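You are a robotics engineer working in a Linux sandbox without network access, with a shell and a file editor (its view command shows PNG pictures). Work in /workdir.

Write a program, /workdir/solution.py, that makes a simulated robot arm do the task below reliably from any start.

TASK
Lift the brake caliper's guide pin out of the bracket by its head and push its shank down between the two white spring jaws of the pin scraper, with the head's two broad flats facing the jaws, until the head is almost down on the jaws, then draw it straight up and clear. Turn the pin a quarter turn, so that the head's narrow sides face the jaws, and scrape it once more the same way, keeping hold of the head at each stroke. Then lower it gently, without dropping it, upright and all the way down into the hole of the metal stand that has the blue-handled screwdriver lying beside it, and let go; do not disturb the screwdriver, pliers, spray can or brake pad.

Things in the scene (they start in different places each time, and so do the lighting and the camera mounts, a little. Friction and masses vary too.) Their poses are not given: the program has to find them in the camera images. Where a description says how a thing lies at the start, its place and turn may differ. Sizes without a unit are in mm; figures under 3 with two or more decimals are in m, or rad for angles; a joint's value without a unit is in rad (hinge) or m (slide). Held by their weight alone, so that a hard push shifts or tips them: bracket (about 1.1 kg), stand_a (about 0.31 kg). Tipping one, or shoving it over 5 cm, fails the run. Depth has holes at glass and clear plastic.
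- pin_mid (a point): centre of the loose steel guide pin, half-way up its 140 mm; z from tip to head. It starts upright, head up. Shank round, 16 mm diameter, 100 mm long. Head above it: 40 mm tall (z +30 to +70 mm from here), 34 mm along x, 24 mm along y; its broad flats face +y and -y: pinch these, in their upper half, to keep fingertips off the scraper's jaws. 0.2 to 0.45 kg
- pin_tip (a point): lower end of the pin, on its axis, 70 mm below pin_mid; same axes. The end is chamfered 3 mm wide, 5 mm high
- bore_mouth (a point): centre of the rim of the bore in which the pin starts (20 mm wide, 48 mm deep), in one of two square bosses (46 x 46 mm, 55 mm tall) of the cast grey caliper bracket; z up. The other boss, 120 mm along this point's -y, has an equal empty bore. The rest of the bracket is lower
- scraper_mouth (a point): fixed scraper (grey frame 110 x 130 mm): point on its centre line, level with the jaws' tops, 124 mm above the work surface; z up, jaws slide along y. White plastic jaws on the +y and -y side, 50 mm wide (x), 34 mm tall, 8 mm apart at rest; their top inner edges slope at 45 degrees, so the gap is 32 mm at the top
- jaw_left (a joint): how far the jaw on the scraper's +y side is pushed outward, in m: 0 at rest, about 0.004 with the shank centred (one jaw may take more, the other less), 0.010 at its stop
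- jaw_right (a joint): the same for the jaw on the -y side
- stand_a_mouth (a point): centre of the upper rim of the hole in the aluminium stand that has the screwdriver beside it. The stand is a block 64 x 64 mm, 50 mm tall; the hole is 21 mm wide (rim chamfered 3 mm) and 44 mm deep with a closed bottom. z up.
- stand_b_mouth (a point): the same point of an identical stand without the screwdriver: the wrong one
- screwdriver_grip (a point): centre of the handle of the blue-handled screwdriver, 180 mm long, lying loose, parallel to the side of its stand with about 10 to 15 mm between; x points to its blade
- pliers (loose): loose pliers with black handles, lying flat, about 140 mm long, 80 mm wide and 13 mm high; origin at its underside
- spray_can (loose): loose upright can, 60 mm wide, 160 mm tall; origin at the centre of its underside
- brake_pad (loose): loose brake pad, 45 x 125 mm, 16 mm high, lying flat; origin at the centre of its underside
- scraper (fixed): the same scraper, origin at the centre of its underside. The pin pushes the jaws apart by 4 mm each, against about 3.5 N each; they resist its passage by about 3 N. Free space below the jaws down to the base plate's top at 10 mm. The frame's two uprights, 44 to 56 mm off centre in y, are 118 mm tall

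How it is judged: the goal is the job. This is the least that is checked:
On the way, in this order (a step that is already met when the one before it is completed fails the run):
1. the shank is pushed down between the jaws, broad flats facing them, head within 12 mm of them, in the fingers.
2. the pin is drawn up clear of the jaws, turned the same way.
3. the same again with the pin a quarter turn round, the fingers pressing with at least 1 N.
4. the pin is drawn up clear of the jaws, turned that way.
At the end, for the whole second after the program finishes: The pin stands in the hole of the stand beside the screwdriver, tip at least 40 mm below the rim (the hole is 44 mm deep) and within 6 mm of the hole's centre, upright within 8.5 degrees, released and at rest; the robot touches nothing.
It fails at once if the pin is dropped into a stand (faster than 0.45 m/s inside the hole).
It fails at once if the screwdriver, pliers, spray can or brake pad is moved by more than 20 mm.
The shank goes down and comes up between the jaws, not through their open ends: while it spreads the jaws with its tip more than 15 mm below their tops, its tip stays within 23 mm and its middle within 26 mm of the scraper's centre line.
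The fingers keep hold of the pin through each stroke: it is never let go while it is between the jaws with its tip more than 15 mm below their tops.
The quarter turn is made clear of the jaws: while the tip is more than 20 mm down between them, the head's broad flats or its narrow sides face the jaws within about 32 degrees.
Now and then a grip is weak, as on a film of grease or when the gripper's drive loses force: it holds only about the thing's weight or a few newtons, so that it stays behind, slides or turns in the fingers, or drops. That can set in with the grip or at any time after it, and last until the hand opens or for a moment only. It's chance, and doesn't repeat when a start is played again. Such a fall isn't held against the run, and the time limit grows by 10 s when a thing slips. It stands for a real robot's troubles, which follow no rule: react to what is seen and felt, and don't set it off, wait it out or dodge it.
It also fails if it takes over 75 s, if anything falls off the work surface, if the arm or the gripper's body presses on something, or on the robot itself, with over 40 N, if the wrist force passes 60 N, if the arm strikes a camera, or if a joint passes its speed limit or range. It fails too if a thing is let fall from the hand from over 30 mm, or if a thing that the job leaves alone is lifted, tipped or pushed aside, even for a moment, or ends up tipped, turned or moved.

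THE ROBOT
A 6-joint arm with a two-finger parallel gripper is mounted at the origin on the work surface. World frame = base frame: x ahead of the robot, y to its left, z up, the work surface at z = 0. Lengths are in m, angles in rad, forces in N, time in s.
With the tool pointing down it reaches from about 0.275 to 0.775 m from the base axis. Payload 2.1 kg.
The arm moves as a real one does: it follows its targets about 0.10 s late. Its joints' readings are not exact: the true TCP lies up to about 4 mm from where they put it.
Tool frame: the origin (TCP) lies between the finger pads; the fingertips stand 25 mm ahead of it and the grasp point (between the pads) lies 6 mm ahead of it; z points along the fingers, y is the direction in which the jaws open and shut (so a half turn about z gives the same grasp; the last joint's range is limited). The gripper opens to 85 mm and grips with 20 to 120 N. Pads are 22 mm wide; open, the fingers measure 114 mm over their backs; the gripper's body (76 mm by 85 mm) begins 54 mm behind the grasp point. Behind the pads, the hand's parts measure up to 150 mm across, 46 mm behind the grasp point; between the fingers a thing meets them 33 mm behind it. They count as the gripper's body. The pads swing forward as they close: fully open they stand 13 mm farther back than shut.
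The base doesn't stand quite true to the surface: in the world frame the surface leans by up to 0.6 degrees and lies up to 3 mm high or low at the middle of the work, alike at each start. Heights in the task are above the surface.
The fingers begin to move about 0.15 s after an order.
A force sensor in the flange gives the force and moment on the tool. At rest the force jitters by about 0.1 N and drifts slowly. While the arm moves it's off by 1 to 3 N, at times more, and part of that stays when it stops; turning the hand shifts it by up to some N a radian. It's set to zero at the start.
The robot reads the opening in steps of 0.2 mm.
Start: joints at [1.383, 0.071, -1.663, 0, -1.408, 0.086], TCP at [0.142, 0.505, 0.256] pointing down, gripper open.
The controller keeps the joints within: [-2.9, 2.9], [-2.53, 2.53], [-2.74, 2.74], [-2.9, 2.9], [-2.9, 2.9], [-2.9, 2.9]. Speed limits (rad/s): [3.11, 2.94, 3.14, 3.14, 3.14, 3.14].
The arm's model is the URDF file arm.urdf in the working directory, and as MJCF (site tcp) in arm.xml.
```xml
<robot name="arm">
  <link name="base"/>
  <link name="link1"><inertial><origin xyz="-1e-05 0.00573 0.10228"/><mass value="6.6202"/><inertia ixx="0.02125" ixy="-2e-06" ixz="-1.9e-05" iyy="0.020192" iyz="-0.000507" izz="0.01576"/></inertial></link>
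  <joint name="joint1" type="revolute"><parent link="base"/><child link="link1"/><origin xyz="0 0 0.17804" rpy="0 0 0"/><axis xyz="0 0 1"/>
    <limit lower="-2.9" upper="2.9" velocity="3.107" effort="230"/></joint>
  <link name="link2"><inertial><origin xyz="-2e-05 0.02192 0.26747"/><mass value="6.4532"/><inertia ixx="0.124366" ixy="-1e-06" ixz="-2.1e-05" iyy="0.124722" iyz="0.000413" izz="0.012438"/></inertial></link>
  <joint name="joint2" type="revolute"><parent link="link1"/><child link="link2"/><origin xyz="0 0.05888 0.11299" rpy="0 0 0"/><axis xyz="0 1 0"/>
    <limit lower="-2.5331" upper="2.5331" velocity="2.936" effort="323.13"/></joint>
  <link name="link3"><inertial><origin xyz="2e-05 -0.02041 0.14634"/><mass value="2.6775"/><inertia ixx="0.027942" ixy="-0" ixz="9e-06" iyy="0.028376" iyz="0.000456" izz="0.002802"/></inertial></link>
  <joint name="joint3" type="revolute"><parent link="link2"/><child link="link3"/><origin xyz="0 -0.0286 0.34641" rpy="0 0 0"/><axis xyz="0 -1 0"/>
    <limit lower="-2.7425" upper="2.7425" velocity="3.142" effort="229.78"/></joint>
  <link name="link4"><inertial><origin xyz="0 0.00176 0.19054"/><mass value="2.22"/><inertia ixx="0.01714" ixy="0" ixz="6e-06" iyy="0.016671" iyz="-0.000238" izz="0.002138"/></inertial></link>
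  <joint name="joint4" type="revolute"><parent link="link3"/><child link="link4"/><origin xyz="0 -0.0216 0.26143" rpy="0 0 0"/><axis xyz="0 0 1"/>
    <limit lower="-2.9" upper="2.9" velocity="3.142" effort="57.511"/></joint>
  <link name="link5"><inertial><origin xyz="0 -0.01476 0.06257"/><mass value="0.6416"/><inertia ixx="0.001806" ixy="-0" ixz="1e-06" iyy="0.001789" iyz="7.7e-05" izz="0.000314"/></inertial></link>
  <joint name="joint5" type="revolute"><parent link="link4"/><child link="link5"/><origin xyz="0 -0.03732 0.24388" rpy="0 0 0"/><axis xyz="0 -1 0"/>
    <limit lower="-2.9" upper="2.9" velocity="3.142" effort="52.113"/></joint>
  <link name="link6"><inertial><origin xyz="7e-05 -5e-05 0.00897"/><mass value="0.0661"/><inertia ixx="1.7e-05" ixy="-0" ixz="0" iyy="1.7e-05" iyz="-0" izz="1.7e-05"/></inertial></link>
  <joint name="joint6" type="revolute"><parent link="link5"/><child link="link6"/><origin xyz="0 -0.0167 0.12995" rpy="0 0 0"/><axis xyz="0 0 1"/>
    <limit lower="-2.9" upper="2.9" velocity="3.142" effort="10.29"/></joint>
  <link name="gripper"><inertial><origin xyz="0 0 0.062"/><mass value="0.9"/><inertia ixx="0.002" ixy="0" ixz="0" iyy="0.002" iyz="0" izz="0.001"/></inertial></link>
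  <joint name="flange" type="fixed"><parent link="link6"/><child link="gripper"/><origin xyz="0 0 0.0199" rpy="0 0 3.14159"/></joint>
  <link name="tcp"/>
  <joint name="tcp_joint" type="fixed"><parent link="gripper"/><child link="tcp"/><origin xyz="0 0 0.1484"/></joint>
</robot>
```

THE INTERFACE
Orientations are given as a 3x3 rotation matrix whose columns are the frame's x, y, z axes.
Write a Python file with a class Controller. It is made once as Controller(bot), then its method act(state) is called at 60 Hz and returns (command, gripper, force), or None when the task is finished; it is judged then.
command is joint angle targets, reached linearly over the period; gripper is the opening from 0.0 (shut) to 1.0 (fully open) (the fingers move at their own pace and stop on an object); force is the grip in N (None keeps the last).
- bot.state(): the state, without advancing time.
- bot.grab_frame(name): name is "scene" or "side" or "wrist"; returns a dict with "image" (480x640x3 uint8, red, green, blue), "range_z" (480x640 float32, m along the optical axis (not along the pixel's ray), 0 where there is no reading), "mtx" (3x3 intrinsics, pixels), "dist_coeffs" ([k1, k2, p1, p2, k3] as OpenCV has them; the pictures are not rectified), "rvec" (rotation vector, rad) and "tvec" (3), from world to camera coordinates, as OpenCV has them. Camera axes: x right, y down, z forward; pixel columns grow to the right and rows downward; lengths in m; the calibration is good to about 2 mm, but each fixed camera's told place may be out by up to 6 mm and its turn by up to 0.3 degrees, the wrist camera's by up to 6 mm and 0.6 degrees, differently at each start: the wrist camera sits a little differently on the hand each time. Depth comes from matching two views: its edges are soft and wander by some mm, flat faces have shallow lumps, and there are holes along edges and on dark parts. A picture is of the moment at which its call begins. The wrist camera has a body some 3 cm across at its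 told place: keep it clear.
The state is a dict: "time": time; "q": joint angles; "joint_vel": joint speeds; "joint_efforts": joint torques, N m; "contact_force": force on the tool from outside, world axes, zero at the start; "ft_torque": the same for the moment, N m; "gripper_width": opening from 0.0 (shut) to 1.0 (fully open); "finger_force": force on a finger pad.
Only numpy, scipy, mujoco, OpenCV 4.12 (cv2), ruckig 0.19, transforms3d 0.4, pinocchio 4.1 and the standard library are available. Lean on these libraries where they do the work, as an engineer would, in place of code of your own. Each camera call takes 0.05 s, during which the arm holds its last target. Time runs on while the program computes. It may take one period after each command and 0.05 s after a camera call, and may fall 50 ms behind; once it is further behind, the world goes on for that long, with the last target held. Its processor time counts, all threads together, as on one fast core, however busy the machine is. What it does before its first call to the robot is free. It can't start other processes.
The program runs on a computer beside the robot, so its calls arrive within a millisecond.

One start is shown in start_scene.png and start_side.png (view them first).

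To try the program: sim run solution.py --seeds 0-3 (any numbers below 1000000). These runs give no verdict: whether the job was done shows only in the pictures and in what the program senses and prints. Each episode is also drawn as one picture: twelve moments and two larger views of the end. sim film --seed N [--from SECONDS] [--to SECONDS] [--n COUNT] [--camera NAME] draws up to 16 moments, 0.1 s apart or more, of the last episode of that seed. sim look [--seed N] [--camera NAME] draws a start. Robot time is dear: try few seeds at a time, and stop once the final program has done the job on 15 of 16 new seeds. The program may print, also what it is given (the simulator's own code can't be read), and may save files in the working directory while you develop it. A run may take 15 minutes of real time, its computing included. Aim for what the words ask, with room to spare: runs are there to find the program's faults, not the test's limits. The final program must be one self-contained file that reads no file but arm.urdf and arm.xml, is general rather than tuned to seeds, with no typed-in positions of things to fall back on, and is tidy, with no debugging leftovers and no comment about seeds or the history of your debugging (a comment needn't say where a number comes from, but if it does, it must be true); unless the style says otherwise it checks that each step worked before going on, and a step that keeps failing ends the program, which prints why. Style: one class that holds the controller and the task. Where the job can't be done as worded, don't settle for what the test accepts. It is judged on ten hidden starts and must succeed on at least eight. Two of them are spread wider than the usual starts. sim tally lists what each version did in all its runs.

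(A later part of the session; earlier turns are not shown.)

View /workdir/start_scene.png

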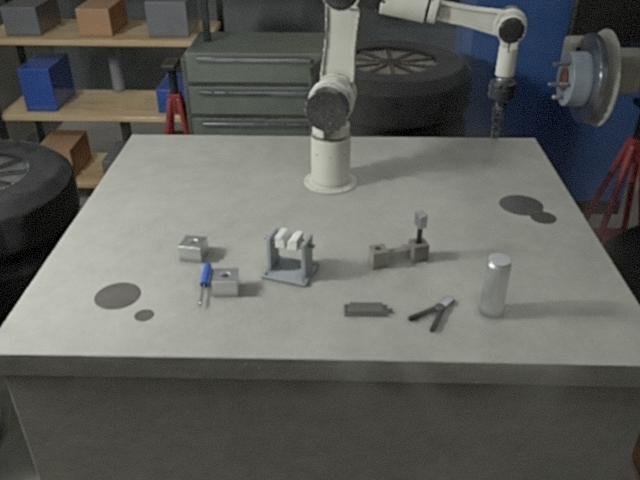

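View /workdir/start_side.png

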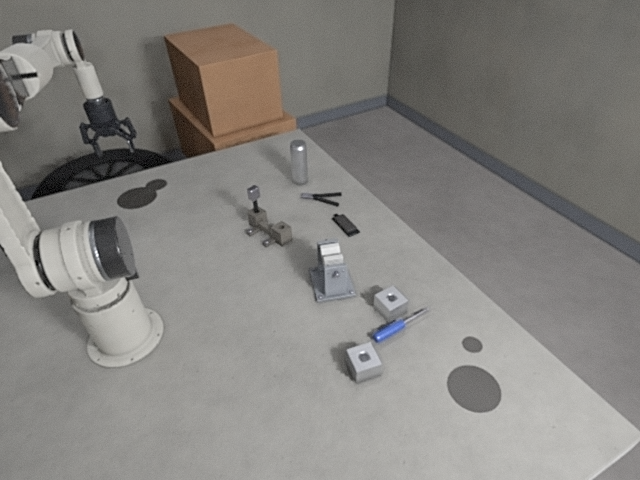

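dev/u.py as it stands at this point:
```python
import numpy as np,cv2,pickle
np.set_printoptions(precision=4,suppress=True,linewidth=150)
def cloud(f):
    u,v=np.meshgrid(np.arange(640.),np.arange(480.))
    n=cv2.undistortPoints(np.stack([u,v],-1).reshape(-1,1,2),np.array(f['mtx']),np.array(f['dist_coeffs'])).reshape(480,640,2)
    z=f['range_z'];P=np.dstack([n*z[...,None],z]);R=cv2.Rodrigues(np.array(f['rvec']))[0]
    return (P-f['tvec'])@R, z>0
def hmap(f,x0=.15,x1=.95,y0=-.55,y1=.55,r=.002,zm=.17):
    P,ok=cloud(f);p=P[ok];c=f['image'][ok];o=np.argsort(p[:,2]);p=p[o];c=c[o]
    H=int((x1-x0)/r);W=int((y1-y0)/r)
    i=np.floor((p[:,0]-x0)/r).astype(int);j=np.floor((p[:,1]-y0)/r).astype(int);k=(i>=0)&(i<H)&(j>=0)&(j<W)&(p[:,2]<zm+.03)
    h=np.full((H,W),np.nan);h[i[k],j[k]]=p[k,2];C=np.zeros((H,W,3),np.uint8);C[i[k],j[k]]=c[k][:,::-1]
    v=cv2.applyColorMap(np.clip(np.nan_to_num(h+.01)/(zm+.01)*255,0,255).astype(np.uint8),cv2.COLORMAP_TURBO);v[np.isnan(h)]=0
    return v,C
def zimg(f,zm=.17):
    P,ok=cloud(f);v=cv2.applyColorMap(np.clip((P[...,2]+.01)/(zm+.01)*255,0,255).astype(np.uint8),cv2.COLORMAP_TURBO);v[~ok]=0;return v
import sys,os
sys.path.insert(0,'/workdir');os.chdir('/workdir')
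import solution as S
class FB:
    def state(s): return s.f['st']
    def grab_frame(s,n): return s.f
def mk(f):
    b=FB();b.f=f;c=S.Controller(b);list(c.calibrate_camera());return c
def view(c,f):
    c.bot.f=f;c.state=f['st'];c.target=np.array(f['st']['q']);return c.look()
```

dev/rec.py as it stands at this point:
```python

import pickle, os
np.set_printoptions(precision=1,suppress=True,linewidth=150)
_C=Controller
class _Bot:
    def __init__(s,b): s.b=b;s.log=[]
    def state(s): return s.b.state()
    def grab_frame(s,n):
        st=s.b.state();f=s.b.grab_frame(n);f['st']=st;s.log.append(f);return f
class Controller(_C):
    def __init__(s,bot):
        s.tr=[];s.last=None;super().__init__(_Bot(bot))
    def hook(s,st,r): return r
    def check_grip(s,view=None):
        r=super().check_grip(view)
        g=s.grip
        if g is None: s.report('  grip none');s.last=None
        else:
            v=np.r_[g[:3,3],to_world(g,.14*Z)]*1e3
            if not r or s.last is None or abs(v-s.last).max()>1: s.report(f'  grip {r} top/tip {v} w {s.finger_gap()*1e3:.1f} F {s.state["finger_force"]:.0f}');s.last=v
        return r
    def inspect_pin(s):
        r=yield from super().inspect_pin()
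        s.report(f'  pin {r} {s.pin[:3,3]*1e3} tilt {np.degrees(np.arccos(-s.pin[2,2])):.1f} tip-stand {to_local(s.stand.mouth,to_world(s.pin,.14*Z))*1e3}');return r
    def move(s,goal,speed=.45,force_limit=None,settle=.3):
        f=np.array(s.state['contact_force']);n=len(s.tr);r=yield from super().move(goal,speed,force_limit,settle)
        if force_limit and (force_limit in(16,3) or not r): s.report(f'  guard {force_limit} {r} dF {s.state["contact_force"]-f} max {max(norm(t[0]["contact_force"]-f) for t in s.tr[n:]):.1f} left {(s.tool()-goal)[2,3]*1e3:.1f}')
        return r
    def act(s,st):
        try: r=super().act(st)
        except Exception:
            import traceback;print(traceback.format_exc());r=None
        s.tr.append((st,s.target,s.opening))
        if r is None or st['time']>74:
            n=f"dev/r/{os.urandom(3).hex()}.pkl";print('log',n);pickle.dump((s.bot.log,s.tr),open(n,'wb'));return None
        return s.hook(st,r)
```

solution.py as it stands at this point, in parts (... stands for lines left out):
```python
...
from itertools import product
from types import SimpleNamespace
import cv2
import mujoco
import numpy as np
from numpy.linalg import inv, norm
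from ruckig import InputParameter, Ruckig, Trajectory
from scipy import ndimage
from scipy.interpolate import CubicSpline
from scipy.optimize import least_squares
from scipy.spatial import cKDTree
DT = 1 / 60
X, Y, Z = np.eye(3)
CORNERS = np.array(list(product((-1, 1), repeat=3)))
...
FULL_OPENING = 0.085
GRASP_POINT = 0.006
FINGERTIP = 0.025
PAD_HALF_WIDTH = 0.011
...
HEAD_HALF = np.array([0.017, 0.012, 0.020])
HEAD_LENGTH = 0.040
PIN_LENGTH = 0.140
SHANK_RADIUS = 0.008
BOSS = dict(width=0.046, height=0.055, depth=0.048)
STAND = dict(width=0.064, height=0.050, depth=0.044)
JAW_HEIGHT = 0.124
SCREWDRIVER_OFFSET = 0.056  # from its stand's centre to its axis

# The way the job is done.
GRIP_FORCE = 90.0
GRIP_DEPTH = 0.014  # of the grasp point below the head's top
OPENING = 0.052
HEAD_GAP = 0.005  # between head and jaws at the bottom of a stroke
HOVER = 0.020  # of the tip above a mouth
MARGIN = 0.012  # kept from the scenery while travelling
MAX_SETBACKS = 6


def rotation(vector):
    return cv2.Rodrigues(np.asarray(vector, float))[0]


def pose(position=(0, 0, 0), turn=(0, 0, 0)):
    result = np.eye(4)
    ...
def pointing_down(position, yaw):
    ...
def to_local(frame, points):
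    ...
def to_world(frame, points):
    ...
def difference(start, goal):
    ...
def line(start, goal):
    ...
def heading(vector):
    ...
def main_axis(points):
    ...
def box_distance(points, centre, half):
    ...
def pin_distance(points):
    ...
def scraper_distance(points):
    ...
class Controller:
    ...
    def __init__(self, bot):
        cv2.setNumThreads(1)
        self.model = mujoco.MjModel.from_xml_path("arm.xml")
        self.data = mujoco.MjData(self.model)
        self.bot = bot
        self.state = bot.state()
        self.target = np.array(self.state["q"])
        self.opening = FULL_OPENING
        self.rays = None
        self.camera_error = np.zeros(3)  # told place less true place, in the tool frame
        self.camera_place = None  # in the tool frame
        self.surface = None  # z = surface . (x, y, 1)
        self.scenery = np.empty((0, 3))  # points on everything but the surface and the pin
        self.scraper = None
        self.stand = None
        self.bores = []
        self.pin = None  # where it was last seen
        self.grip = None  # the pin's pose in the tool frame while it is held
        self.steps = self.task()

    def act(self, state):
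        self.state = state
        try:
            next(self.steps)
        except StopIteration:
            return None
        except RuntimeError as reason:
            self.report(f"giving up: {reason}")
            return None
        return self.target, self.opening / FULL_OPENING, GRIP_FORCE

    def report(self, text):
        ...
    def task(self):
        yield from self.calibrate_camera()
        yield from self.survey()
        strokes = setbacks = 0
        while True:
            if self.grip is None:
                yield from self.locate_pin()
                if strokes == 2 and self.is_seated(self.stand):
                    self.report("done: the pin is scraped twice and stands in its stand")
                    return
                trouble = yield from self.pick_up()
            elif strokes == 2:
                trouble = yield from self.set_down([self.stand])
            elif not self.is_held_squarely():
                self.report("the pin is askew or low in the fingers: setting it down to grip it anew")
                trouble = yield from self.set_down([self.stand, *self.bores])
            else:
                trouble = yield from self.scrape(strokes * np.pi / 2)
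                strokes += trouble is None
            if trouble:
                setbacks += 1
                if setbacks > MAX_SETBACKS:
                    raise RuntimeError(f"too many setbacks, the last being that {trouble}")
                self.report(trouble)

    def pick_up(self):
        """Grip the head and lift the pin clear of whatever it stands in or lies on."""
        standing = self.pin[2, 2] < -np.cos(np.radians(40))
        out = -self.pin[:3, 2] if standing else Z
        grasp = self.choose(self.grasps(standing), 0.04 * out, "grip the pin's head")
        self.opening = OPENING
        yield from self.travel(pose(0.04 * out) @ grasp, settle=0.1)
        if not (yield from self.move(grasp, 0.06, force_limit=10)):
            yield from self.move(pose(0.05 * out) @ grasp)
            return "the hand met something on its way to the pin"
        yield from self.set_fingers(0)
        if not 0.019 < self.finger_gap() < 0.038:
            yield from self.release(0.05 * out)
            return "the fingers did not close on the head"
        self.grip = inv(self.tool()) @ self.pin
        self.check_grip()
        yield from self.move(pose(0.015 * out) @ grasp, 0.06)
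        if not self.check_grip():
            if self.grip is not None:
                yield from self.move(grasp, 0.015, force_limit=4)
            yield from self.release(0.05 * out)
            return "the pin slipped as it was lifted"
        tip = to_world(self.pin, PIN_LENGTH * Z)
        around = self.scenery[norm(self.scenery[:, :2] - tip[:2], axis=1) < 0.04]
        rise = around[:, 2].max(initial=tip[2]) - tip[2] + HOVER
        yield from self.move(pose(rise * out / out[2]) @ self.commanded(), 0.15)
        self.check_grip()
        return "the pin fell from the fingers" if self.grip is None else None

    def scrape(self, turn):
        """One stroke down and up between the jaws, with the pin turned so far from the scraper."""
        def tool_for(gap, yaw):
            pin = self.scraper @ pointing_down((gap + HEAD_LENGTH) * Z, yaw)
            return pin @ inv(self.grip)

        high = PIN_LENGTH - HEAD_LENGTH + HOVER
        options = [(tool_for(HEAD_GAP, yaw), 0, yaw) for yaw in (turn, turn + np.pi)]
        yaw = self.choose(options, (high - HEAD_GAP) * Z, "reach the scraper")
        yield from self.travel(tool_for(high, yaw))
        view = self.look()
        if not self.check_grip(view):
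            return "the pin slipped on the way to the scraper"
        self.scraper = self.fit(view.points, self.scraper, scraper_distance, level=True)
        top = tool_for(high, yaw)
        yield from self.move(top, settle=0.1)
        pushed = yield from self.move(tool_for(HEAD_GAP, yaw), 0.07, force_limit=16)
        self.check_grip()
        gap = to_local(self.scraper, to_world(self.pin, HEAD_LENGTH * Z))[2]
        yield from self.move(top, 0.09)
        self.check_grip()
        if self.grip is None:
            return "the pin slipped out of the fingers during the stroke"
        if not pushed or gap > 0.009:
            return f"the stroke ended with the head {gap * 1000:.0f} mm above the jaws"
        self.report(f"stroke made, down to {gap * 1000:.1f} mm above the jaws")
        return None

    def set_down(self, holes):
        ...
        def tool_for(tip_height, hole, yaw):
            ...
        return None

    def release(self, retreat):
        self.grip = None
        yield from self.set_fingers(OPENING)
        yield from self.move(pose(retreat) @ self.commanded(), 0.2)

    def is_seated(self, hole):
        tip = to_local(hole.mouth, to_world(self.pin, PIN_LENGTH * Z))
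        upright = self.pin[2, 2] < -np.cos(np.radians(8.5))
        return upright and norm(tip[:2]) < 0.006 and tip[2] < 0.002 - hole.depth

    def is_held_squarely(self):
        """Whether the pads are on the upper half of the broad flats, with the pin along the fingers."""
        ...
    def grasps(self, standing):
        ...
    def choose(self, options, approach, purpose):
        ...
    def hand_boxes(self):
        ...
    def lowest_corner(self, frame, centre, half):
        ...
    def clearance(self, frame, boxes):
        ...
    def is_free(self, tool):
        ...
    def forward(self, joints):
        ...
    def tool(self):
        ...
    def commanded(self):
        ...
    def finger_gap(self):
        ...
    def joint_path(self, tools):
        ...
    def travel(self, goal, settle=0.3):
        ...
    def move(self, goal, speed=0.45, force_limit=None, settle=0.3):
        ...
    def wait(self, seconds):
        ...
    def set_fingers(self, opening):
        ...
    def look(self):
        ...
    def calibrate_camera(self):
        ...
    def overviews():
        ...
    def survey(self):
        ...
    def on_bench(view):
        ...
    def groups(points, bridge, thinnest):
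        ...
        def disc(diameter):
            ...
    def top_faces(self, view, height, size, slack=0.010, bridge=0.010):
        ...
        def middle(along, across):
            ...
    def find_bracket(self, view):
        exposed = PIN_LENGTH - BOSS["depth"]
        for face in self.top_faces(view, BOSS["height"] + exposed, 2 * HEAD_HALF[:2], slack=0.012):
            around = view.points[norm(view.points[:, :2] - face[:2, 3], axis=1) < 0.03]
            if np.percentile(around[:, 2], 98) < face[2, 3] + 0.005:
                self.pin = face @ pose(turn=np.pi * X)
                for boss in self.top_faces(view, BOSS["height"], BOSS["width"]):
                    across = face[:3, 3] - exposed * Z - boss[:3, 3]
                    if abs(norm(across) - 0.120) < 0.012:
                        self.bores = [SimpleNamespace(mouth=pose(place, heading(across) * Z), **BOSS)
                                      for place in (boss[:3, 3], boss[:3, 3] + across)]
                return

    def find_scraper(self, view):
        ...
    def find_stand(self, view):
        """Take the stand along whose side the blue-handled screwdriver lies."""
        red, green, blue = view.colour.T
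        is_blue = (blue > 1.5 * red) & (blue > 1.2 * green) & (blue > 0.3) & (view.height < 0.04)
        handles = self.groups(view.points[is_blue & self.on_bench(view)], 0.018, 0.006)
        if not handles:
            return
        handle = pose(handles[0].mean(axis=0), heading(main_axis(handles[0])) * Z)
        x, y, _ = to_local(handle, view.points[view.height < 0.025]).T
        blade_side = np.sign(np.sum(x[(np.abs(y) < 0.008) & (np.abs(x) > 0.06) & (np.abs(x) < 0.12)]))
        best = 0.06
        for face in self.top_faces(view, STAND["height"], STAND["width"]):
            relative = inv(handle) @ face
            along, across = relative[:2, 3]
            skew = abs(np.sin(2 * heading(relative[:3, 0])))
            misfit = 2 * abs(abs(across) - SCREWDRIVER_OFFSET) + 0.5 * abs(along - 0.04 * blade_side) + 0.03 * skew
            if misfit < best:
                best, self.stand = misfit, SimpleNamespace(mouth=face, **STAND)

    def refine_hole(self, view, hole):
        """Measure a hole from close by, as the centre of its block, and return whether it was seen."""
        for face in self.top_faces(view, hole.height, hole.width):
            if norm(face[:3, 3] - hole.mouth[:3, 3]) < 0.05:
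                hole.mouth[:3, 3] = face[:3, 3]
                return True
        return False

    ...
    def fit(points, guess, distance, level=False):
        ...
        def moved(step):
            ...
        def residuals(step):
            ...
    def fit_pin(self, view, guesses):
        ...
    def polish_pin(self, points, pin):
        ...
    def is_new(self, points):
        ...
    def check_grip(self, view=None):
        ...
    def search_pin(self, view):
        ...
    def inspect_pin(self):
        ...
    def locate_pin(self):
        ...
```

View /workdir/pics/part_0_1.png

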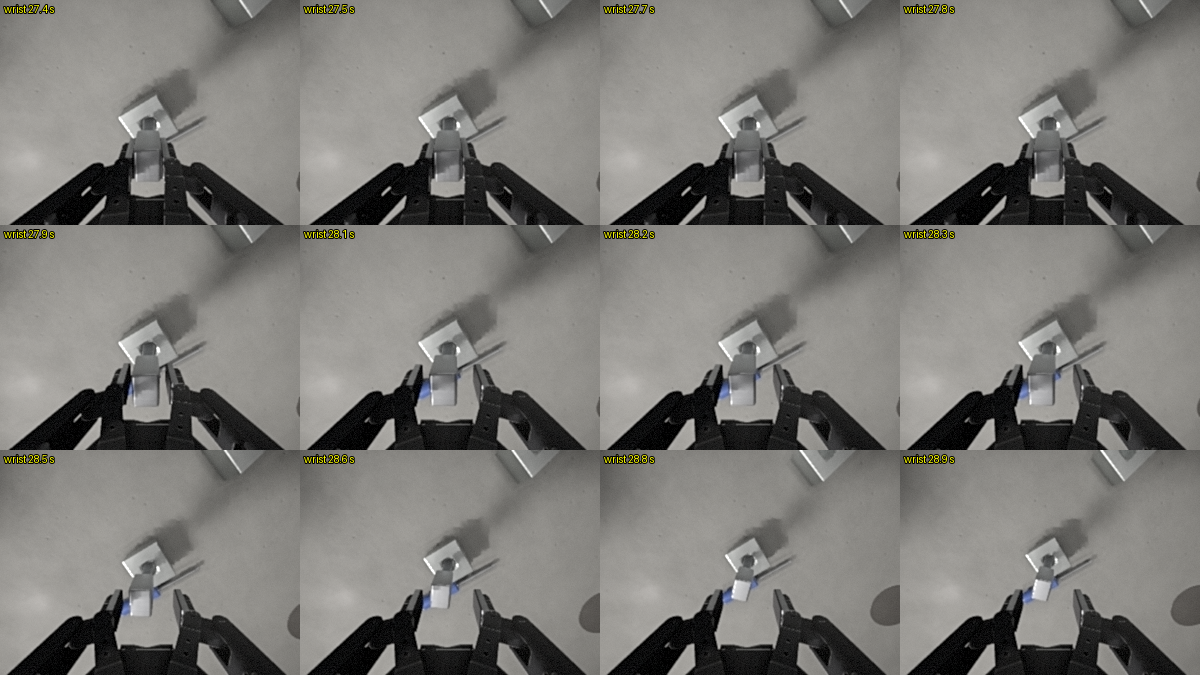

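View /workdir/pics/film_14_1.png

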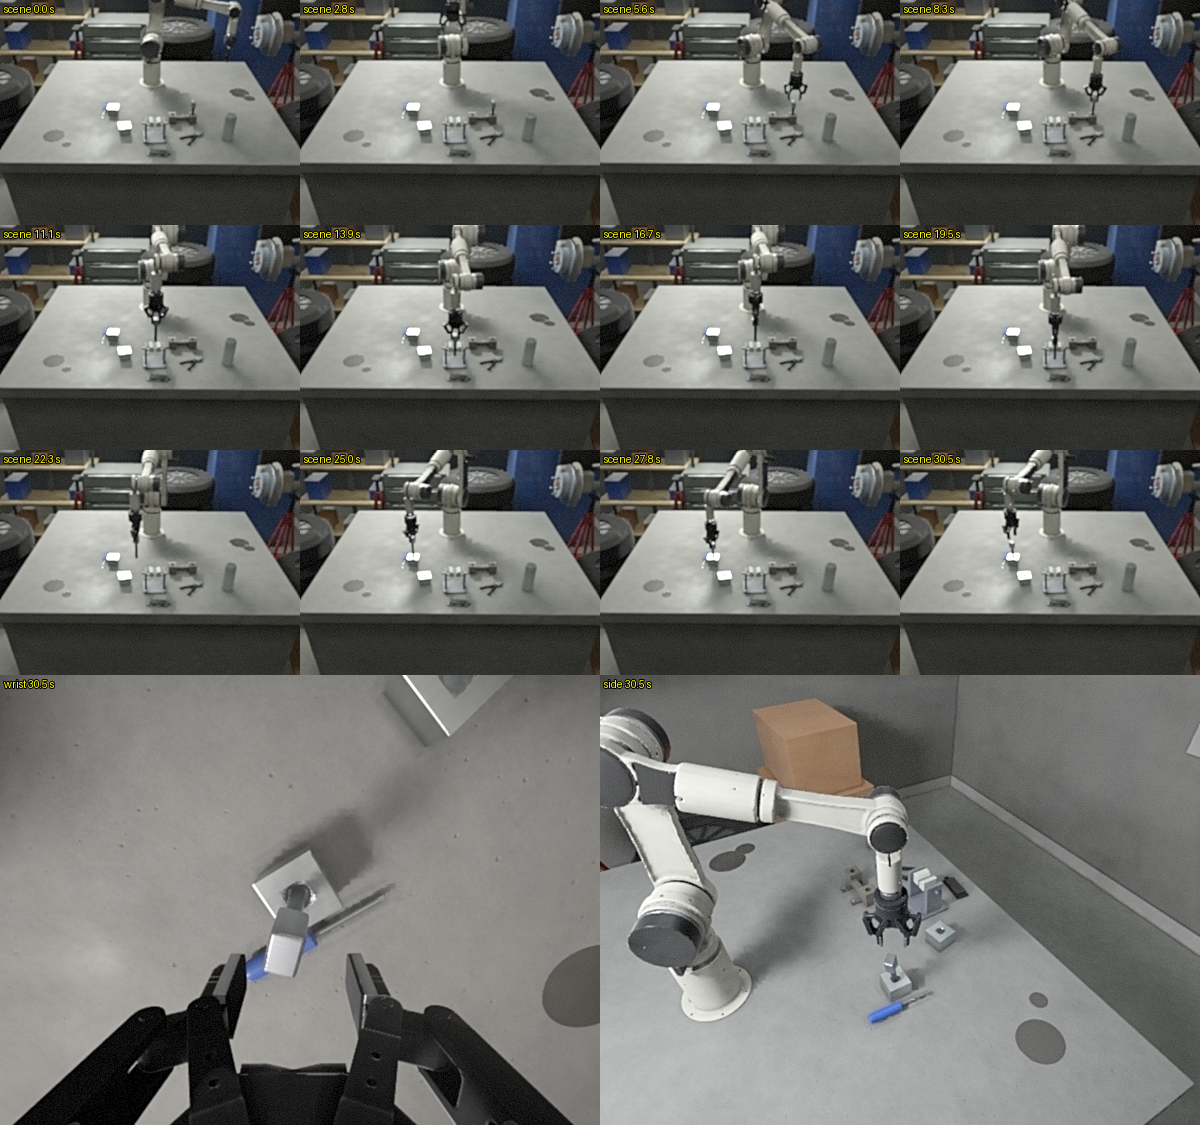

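```bash
cd /workdir; python3 - <<'E'
s=open('solution.py').read()
def rep(a,b):
    global s
    assert s.count(a)==1,a
    s=s.replace(a,b)
rep("GRIP_FORCE = 90.0\n","GRIP_FORCE = 90.0\nRELEASE_FORCE = 20.0\n")
rep("        self.rays = None\n","        self.force = GRIP_FORCE\n        self.rays = None\n")
rep("FULL_OPENING, GRIP_FORCE\n","FULL_OPENING, self.force\n")
rep('''        self.grip = None
        yield from self.set_fingers(OPENING)
''','''        """Ease the fingers off, so that the pin is not flicked, then open them and move away."""
        self.grip, self.force = None, RELEASE_FORCE
        yield from self.wait(0.3)
        for opening in self.finger_gap() + np.linspace(-0.001, 0.003, 40):
            self.opening = np.clip(opening, 0, FULL_OPENING)
            yield
        yield from self.wait(0.3)
        yield from self.set_fingers(OPENING)
        self.force = GRIP_FORCE
''')
rep('''        pushed = yield from self.move(tool_for(HEAD_GAP, yaw), 0.07, force_limit=16)
''','''        stages = ((high - HOVER - 0.006, 0.07, 0), (high - HOVER - 0.018, 0.018, 0), (HEAD_GAP, 0.07, 0.3))
        for gap, speed, settle in stages:  # slowly while the tip wedges the jaws apart
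            pushed = yield from self.move(tool_for(gap, yaw), speed, force_limit=22, settle=settle)
            if not pushed:
                break
''')
rep('''                hole.mouth[:3, 3] = face[:3, 3]
''','''                hole.mouth = pose(face[:3, 3], (view.surface[1], -view.surface[0], 0))
''')
rep("SimpleNamespace(mouth=face, **STAND)","SimpleNamespace(mouth=pose(face[:3, 3]), **STAND)")
rep('''[SimpleNamespace(mouth=pose(place, heading(across) * Z), **BOSS)''','''[SimpleNamespace(mouth=pose(place), **BOSS)''')
rep('''                if strokes == 2 and self.is_seated(self.stand):
                    self.report("done: the pin is scraped twice and stands in its stand")
                    return
''','''                if strokes == 2 and self.is_seated(self.stand):
                    if self.lean() < 5 or self.state["time"] > LAST_STRAIGHTENING:
                        self.report(f"done: the pin is in its stand, {self.lean():.1f} degrees from upright")
                        return
                    self.report("the pin leans in its stand: setting it down again")
''')
rep("MAX_SETBACKS = 6\n","MAX_SETBACKS = 6\nLAST_STRAIGHTENING = 55.0  # s; later there is no time to set a leaning pin down again\n")
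rep('''    def is_seated(self, hole):
''','''    def lean(self):
        """The pin's angle from upright, in degrees."""
        return np.degrees(np.arccos(np.clip(-self.pin[2, 2], -1, 1)))

    def is_seated(self, hole):
''')
rep('''        upright = self.pin[2, 2] < -np.cos(np.radians(8.5))
        return upright and''','''        return self.lean() < 8.5 and''')
rep("standing = self.pin[2, 2] < -np.cos(np.radians(40))","standing = self.lean() < 40")
open('solution.py','w').write(s)
E
sed -i 's/force_limit in(16,3)/(force_limit==3 or speed==.018)/' dev/rec.py
cat solution.py dev/rec.py > dev/run.py; sim run dev/run.py --seeds 1-8 | grep -v drawn
```

```text
seed 1: ran (33.24 s, 0.42 s of it while the program computed)
  peaks (forces smoothed over 0.04 s; joint_speed as a share of its limit): {'wrist_N': 5.79, 'joint_speed': 0.56}
  printed:
      4.9 s:   pin True [528.4 244.6 142.5] tilt 0.2 tip-stand [ 90.2 484.  -43.9]
      7.2 s:   grip True top/tip [ -0.6   0.8  -8.   -1.8  -0.8 131.9] w 23.0 F 88
      9.0 s:   grip True top/tip [ -0.6  -0.7  -8.   -1.9   0.7 132. ] w 22.8 F 88
     12.7 s:   guard 22 True dF [0.5 0.5 3.1] max 10.1 left 1.1
     16.1 s: stroke made, down to 4.5 mm above the jaws
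     19.5 s:   guard 22 True dF [ 0.6 -0.1  2.8] max 10.0 left 1.1
     22.9 s: stroke made, down to 4.4 mm above the jaws
     29.1 s:   guard 3 False dF [-0.4  0.6  6.5] max 6.8 left 3.4
     31.8 s:   pin True [ 433.6 -238.4  142.3] tilt 0.7 tip-stand [ -1.    0.9 -43.8]
     31.8 s: done: the pin is in its stand, 0.7 degrees from upright
    log dev/r/85af2a.pkl
seed 2: ran (33.2 s, 0.42 s of it while the program computed)
  peaks (forces smoothed over 0.04 s; joint_speed as a share of its limit): {'wrist_N': 6.19, 'joint_speed': 0.56}
  printed:
      4.9 s:   pin True [536.4 258.9 142.2] tilt 0.6 tip-stand [-47.7 582.  -44.2]
      7.2 s:   grip True top/tip [ -0.2  -0.1  -8.3  -0.9  -0.7 131.7] w 23.0 F 88
      8.0 s:   grip True top/tip [ -0.1   1.1  -8.3  -0.7  -1.2 131.7] w 23.0 F 88
      8.9 s:   grip True top/tip [ -0.2  -0.7  -8.3  -0.3   0.6 131.7] w 23.0 F 88
     12.9 s:   guard 22 True dF [ 0.3 -0.   3.2] max 11.0 left 0.8
     16.3 s: stroke made, down to 4.6 mm above the jaws
     19.7 s:   guard 22 True dF [-0.  -0.6  2.6] max 11.4 left 0.8
     23.1 s: stroke made, down to 4.5 mm above the jaws
     29.0 s:   guard 3 False dF [-0.1  0.1  5.2] max 5.3 left 3.8
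     31.7 s:   pin True [ 582.6 -321.3  141.1] tilt 0.6 tip-stand [  0.1  -0.7 -43.5]
     31.7 s: done: the pin is in its stand, 0.6 degrees from upright
    log dev/r/03b5f7.pkl
seed 3: ran (33.52 s, 0.4 s of it while the program computed)
  peaks (forces smoothed over 0.04 s; joint_speed as a share of its limit): {'wrist_N': 6.45, 'joint_speed': 0.56}
  printed:
      5.0 s:   pin True [497.5 376.9 142.1] tilt 0.5 tip-stand [-47.8 688.9 -42.8]
      7.3 s:   grip True top/tip [ -0.3   0.9  -8.   -0.5  -1.8 132. ] w 23.0 F 88
      9.1 s:   grip True top/tip [ -0.3  -0.4  -8.   -0.5   0.4 132. ] w 23.0 F 88
     12.9 s:   guard 22 True dF [ 0.1 -0.1  6.7] max 10.2 left 1.0
     16.3 s: stroke made, down to 4.5 mm above the jaws
     19.8 s:   guard 22 True dF [ 0.8 -0.4  7.1] max 9.8 left 1.0
     23.2 s: stroke made, down to 4.5 mm above the jaws
     29.3 s:   guard 3 False dF [-0.3  0.8  5. ] max 5.3 left 3.2
     29.3 s:   grip True top/tip [ -0.3   0.9  -8.1  -0.6  -1.2 131.9] w 23.0 F 89
     32.1 s:   pin True [ 543.5 -313.7  141.1] tilt 0.8 tip-stand [ -0.2   0.6 -43.8]
     32.1 s: done: the pin is in its stand, 0.8 degrees from upright
    log dev/r/b736fd.pkl
seed 4: ran (34.28 s, 0.81 s of it while the program computed)
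  peaks (forces smoothed over 0.04 s; joint_speed as a share of its limit): {'wrist_N': 6.14, 'joint_speed': 0.56}
  printed:
      4.9 s:   pin True [532.5 265.1 141.9] tilt 0.4 tip-stand [ 98.5 489.1 -44.3]
      7.1 s:   grip True top/tip [ -0.1   0.5  -8.1   0.1   0.3 131.9] w 23.0 F 88
      7.9 s:   grip True top/tip [  0.    1.3  -8.1  -0.5  -1.1 131.9] w 23.0 F 88
     11.0 s:   grip False top/tip [ -0.1  -0.6  -4.4  -0.8   0.5 135.6] w 22.8 F 94
     11.0 s: the pin slipped on the way to the scraper
     13.9 s:   guard 22 True dF [0.1 0.3 7.1] max 10.8 left 1.1
     17.3 s: stroke made, down to 4.4 mm above the jaws
     20.7 s:   guard 22 True dF [ 0.  -0.8  6.5] max 9.9 left 1.1
     24.1 s: stroke made, down to 4.5 mm above the jaws
     30.1 s:   guard 3 False dF [-0.4  0.4  6.8] max 7.0 left 3.4
     30.1 s:   grip True top/tip [ -0.1   0.7  -4.6  -0.5  -0.1 135.4] w 22.8 F 95
     32.8 s:   pin True [ 430.1 -220.   141.9] tilt 0.9 tip-stand [ -0.6  -0.5 -43.8]
     32.8 s: done: the pin is in its stand, 0.9 degrees from upright
    log dev/r/ce3131.pkl
seed 5: ran (32.87 s, 0.4 s of it while the program computed)
  peaks (forces smoothed over 0.04 s; joint_speed as a share of its limit): {'wrist_N': 5.1, 'joint_speed': 0.56}
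  printed:
      4.9 s:   pin True [585.  243.6 141. ] tilt 0.3 tip-stand [-44.3 431.9 -43.3]
      7.2 s:   grip True top/tip [ -0.3   0.2  -8.2  -0.8  -0.1 131.8] w 23.0 F 88
     12.6 s:   guard 22 True dF [0.3 0.1 1.5] max 8.6 left 0.9
     16.1 s:   grip True top/tip [ -0.3   0.   -8.2  -0.7   1.  131.8] w 23.0 F 88
     16.1 s: stroke made, down to 4.5 mm above the jaws
     19.5 s:   guard 22 True dF [ 0.4 -0.3  1.6] max 10.1 left 0.9
     21.1 s:   grip True top/tip [ -0.3   0.   -8.3  -0.5  -0.9 131.7] w 23.0 F 88
     22.9 s:   grip True top/tip [ -0.3  -0.3  -8.2  -0.7   0.7 131.8] w 23.0 F 88
     22.9 s: stroke made, down to 4.6 mm above the jaws
     28.6 s:   guard 3 False dF [-0.6  0.5  4.9] max 5.2 left 3.6
     28.6 s:   grip True top/tip [ -0.3   0.8  -8.2  -0.8  -0.1 131.8] w 23.0 F 89
     31.4 s:   pin True [ 627.  -185.6  139.9] tilt 0.7 tip-stand [ -1.    0.1 -43.6]
     31.4 s: done: the pin is in its stand, 0.7 degrees from upright
    log dev/r/71a539.pkl
seed 6: ran (33.32 s, 0.46 s of it while the program computed)
  peaks (forces smoothed over 0.04 s; joint_speed as a share of its limit): {'wrist_N': 5.99, 'joint_speed': 0.56}
  printed:
      4.9 s:   pin True [524.4 279.2 142.9] tilt 0.2 tip-stand [-162.7  431.4  -42.8]
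      7.3 s:   grip True top/tip [ -0.2   0.1  -7.8  -1.2  -1.1 132.2] w 22.8 F 88
     11.1 s:   grip True top/tip [ -0.1  -0.2  -7.9  -0.9  -0.  132.1] w 22.8 F 88
     12.8 s:   guard 22 True dF [0.3 0.8 6.3] max 11.6 left 1.0
     16.3 s: stroke made, down to 4.6 mm above the jaws
     19.7 s:   guard 22 True dF [0.4 0.3 7. ] max 10.4 left 1.0
     21.3 s:   grip True top/tip [ -0.2  -0.2  -7.9  -0.8   2.  132.1] w 22.8 F 88
     23.2 s:   grip True top/tip [ -0.2  -0.1  -7.9  -0.9  -0.2 132.1] w 22.8 F 88
     23.2 s: stroke made, down to 4.6 mm above the jaws
     29.2 s:   guard 3 False dF [-0.4 -0.5  4.2] max 4.4 left 2.9
     31.9 s:   pin True [ 687.9 -156.7  140.7] tilt 0.4 tip-stand [  0.8   0.3 -44. ]
     31.9 s: done: the pin is in its stand, 0.4 degrees from upright
    log dev/r/3e7fb7.pkl
seed 7: ran (33.37 s, 0.36 s of it while the program computed)
  peaks (forces smoothed over 0.04 s; joint_speed as a share of its limit): {'wrist_N': 6.32, 'joint_speed': 0.56}
  printed:
      5.1 s:   pin True [434.6 372.7 143.7] tilt 0.6 tip-stand [-107.4  629.4  -44.1]
      7.3 s:   grip True top/tip [  0.1   0.1  -7.9  -0.4   0.2 132.1] w 22.8 F 88
     12.8 s:   guard 22 True dF [ 0.2 -0.2  7.5] max 11.4 left 1.0
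     16.2 s: stroke made, down to 4.6 mm above the jaws
     19.6 s:   guard 22 True dF [-0.8 -0.4  6.9] max 10.5 left 1.0
     23.1 s: stroke made, down to 4.6 mm above the jaws
     29.2 s:   guard 3 False dF [-0.6  1.   5.4] max 5.5 left 3.2
     31.9 s:   pin True [ 544.1 -256.9  142. ] tilt 1.6 tip-stand [ -1.2   0.9 -43.8]
     31.9 s: done: the pin is in its stand, 1.6 degrees from upright
    log dev/r/47aeee.pkl
seed 8: ran (33.38 s, 0.45 s of it while the program computed)
  peaks (forces smoothed over 0.04 s; joint_speed as a share of its limit): {'wrist_N': 6.48, 'joint_speed': 0.56}
  printed:
      4.8 s:   pin True [544.7 219.3 142.2] tilt 1.0 tip-stand [172.5 476.5 -47.8]
      7.2 s:   grip True top/tip [ -0.4   0.1  -7.9  -0.3  -0.3 132.1] w 23.0 F 88
     12.8 s:   guard 22 True dF [ 0.5 -0.3  6.8] max 10.4 left 1.0
     16.2 s: stroke made, down to 4.5 mm above the jaws
     19.7 s:   guard 22 True dF [-0.1  0.1  7.5] max 11.3 left 1.0
     21.3 s:   grip True top/tip [ -0.3   0.4  -7.8  -0.3   1.2 132.2] w 23.0 F 88
     23.1 s:   grip True top/tip [ -0.4   0.1  -7.8   0.   -0.1 132.2] w 23.0 F 89
     23.1 s: stroke made, down to 4.5 mm above the jaws
     29.2 s:   guard 3 False dF [-0.3  1.   7.2] max 7.5 left 2.8
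     32.0 s:   pin True [ 369.4 -258.5  142.8] tilt 0.6 tip-stand [  0.5  -1.  -44. ]
     32.0 s: done: the pin is in its stand, 0.6 degrees from upright
    log dev/r/df44a9.pkl
8 run
```

```bash
cd /workdir; cat > dev/inj.sh <<'E'
# usage: inj.sh seed time
cat solution.py dev/rec.py | sed "s/def hook(s,st,r): return r/def hook(s,st,r): return (r[0],.32,r[2]) if $2<st['time']<$2+.35 else r/" > dev/inj_$1.py
sim run dev/inj_$1.py --seeds $1 | grep -v "guard 22 True\|grip True"
E
bash dev/inj.sh 1 9.8; bash dev/inj.sh 3 23.7; bash dev/inj.sh 5 14.5; bash dev/inj.sh 6 16.9
```

```text
seed 1: ran (58.77 s, 1.6 s of it while the program computed)
  peaks (forces smoothed over 0.04 s; joint_speed as a share of its limit): {'wrist_N': 9.62, 'joint_speed': 0.56}
  printed:
      4.8 s:   pin True [528.5 244.1 142.4] tilt 0.4 tip-stand [ 89.7 484.6 -44.1]
     11.0 s:   grip none
     11.0 s: the pin slipped on the way to the scraper
     13.9 s:   pin True [512.  -83.6   9.1] tilt 87.3 tip-stand [137.7 280.1 -43.9]
     18.9 s: the pin is askew or low in the fingers: setting it down to grip it anew
     25.8 s:   guard 3 False dF [-0.3  0.3  4.6] max 5.2 left 3.0
     30.0 s:   pin True [ 435.5 -243.7  142.4] tilt 0.4 tip-stand [  4.3   2.4 -46.1]
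     41.4 s: stroke made, down to 4.5 mm above the jaws
     48.4 s: stroke made, down to 4.5 mm above the jaws
     54.6 s:   guard 3 False dF [-0.5  0.5  6.1] max 6.4 left 3.4
     57.3 s:   pin True [ 434.5 -240.7  142.3] tilt 0.7 tip-stand [  1.4   0.5 -43.7]
     57.3 s: done: the pin is in its stand, 0.7 degrees from upright
    log dev/r/c6b3f0.pkl
seed 1 drawn, picture: /workdir/pics/film_23_1.png
1 run
seed 3: ran (41.16 s, 1.66 s of it while the program computed)
  peaks (forces smoothed over 0.04 s; joint_speed as a share of its limit): {'wrist_N': 7.63, 'joint_speed': 0.56}
  printed:
      5.0 s:   pin True [497.5 376.9 142.1] tilt 0.5 tip-stand [-47.8 688.9 -42.8]
     16.5 s: stroke made, down to 4.5 mm above the jaws
     23.3 s: stroke made, down to 4.4 mm above the jaws
     25.6 s:   grip none
     25.6 s: the pin slipped on the way to the hole
     28.3 s:   pin True [ 642.7 -153.5    6.2] tilt 91.3 tip-stand [ 75.9 295.9 -35.6]
     36.1 s: the hole is not to be seen under the pin
     36.9 s: the hole is not to be seen under the pin
     37.7 s: the hole is not to be seen under the pin
     38.3 s: the hole is not to be seen under the pin
     39.0 s: the hole is not to be seen under the pin
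     39.6 s: giving up: too many setbacks, the last being that the hole is not to be seen under the pin
    log dev/r/f47620.pkl
seed 3 drawn, picture: /workdir/pics/film_24_3.png
1 run
seed 5: ran (20.02 s, 0.58 s of it while the program computed)
  peaks (forces smoothed over 0.04 s; joint_speed as a share of its limit): {'wrist_N': 5.09, 'joint_speed': 0.5}
  printed:
      4.9 s:   pin True [585.3 243.7 141.1] tilt 0.4 tip-stand [-44.5 432.  -43.2]
     16.1 s:   grip none
     16.1 s: the pin slipped out of the fingers during the stroke
     18.6 s:   pin True [521.5 -82.5 150.4] tilt 0.6 tip-stand [-109.   104.3  -33.9]
     18.6 s: giving up: there is no free way to grip the pin's head
    log dev/r/88e612.pkl
seed 5 drawn, picture: /workdir/pics/film_25_5.png
1 run
seed 6: ran (34.83 s, 2.0 s of it while the program computed)
  peaks (forces smoothed over 0.04 s; joint_speed as a share of its limit): {'wrist_N': 12.27, 'joint_speed': 0.56}
  printed:
      4.9 s:   pin True [524.6 279.7 142.9] tilt 0.4 tip-stand [-163.   431.8  -42.7]
     16.1 s: stroke made, down to 4.5 mm above the jaws
     17.9 s:   grip none
     17.9 s: the pin slipped on the way to the scraper
     20.7 s:   pin True [ 373.7 -173.8    9.2] tilt 92.4 tip-stand [-201.9   62.2  -30.4]
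     26.1 s: the pin is askew or low in the fingers: setting it down to grip it anew
     29.4 s: the hole is not to be seen under the pin
     29.4 s: the pin is askew or low in the fingers: setting it down to grip it anew
     30.2 s: the hole is not to be seen under the pin
     30.2 s: the pin is askew or low in the fingers: setting it down to grip it anew
     31.0 s: the hole is not to be seen under the pin
     31.0 s: the pin is askew or low in the fingers: setting it down to grip it anew
     31.8 s: the hole is not to be seen under the pin
     31.8 s: the pin is askew or low in the fingers: setting it down to grip it anew
     32.6 s: the hole is not to be seen under the pin
     32.6 s: the pin is askew or low in the fingers: setting it down to grip it anew
     33.3 s: giving up: too many setbacks, the last being that the hole is not to be seen under the pin
    log dev/r/426a76.pkl
seed 6 drawn, picture: /workdir/pics/film_26_6.png
1 run
```

```bash
cd /workdir; cat > dev/a6.py <<'E'
from u import *
ims=[]
for n in('f47620','426a76','88e612'):
    L,tr=pickle.load(open(f'dev/r/{n}.pkl','rb'));c=mk(L[0]);f=L[-1];v=view(c,f);print(v.surface,v.tool)
    for h in(.05,.055):
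      for g in c.groups(v.points[abs(v.height-h)<.0025],.01,.01): print(h,len(g),cv2.minAreaRect((g[:,:2]*1e3).astype('f4')))
    ims.append(np.vstack([f['image'][...,::-1],zimg(f)]))
cv2.imwrite('m.png',np.hstack(ims))
E
python3 dev/a6.py
```

View /workdir/m.png

```text
[-0.01    0.0064  0.0073] [[ 0.0035  0.5044 -0.8635  0.5588]
 [ 0.0045 -0.8635 -0.5044 -0.3031]
 [-1.     -0.0021 -0.0053  0.1842]
 [ 0.      0.      0.      1.    ]]
[-0.0018 -0.0114 -0.0032] [[-0.0027  0.4935  0.8698  0.4931]
 [ 0.0073  0.8697 -0.4934  0.1685]
 [-1.      0.005  -0.0059  0.1908]
 [ 0.      0.      0.      1.    ]]
0.05 281 ((675.3982543945312, -132.35910034179688), (54.880950927734375, 36.49299240112305), 39.693973541259766)
[-0.0045 -0.0026 -0.0035] [[ 0.9783 -0.2071 -0.0001  0.5224]
 [-0.2071 -0.9783  0.0001 -0.0825]
 [-0.0001 -0.     -1.      0.2122]
 [ 0.      0.      0.      1.    ]]
0.05 6771 ((626.619384765625, -187.63848876953125), (62.45674133300781, 65.34795379638672), 8.300737380981445)
0.05 2405 ((538.5422973632812, -344.16241455078125), (41.14542770385742, 62.33872985839844), 73.03549194335938)
0.055 2240 ((564.4119873046875, 125.01961517333984), (47.200225830078125, 46.14908218383789), 79.4551010131836)
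```

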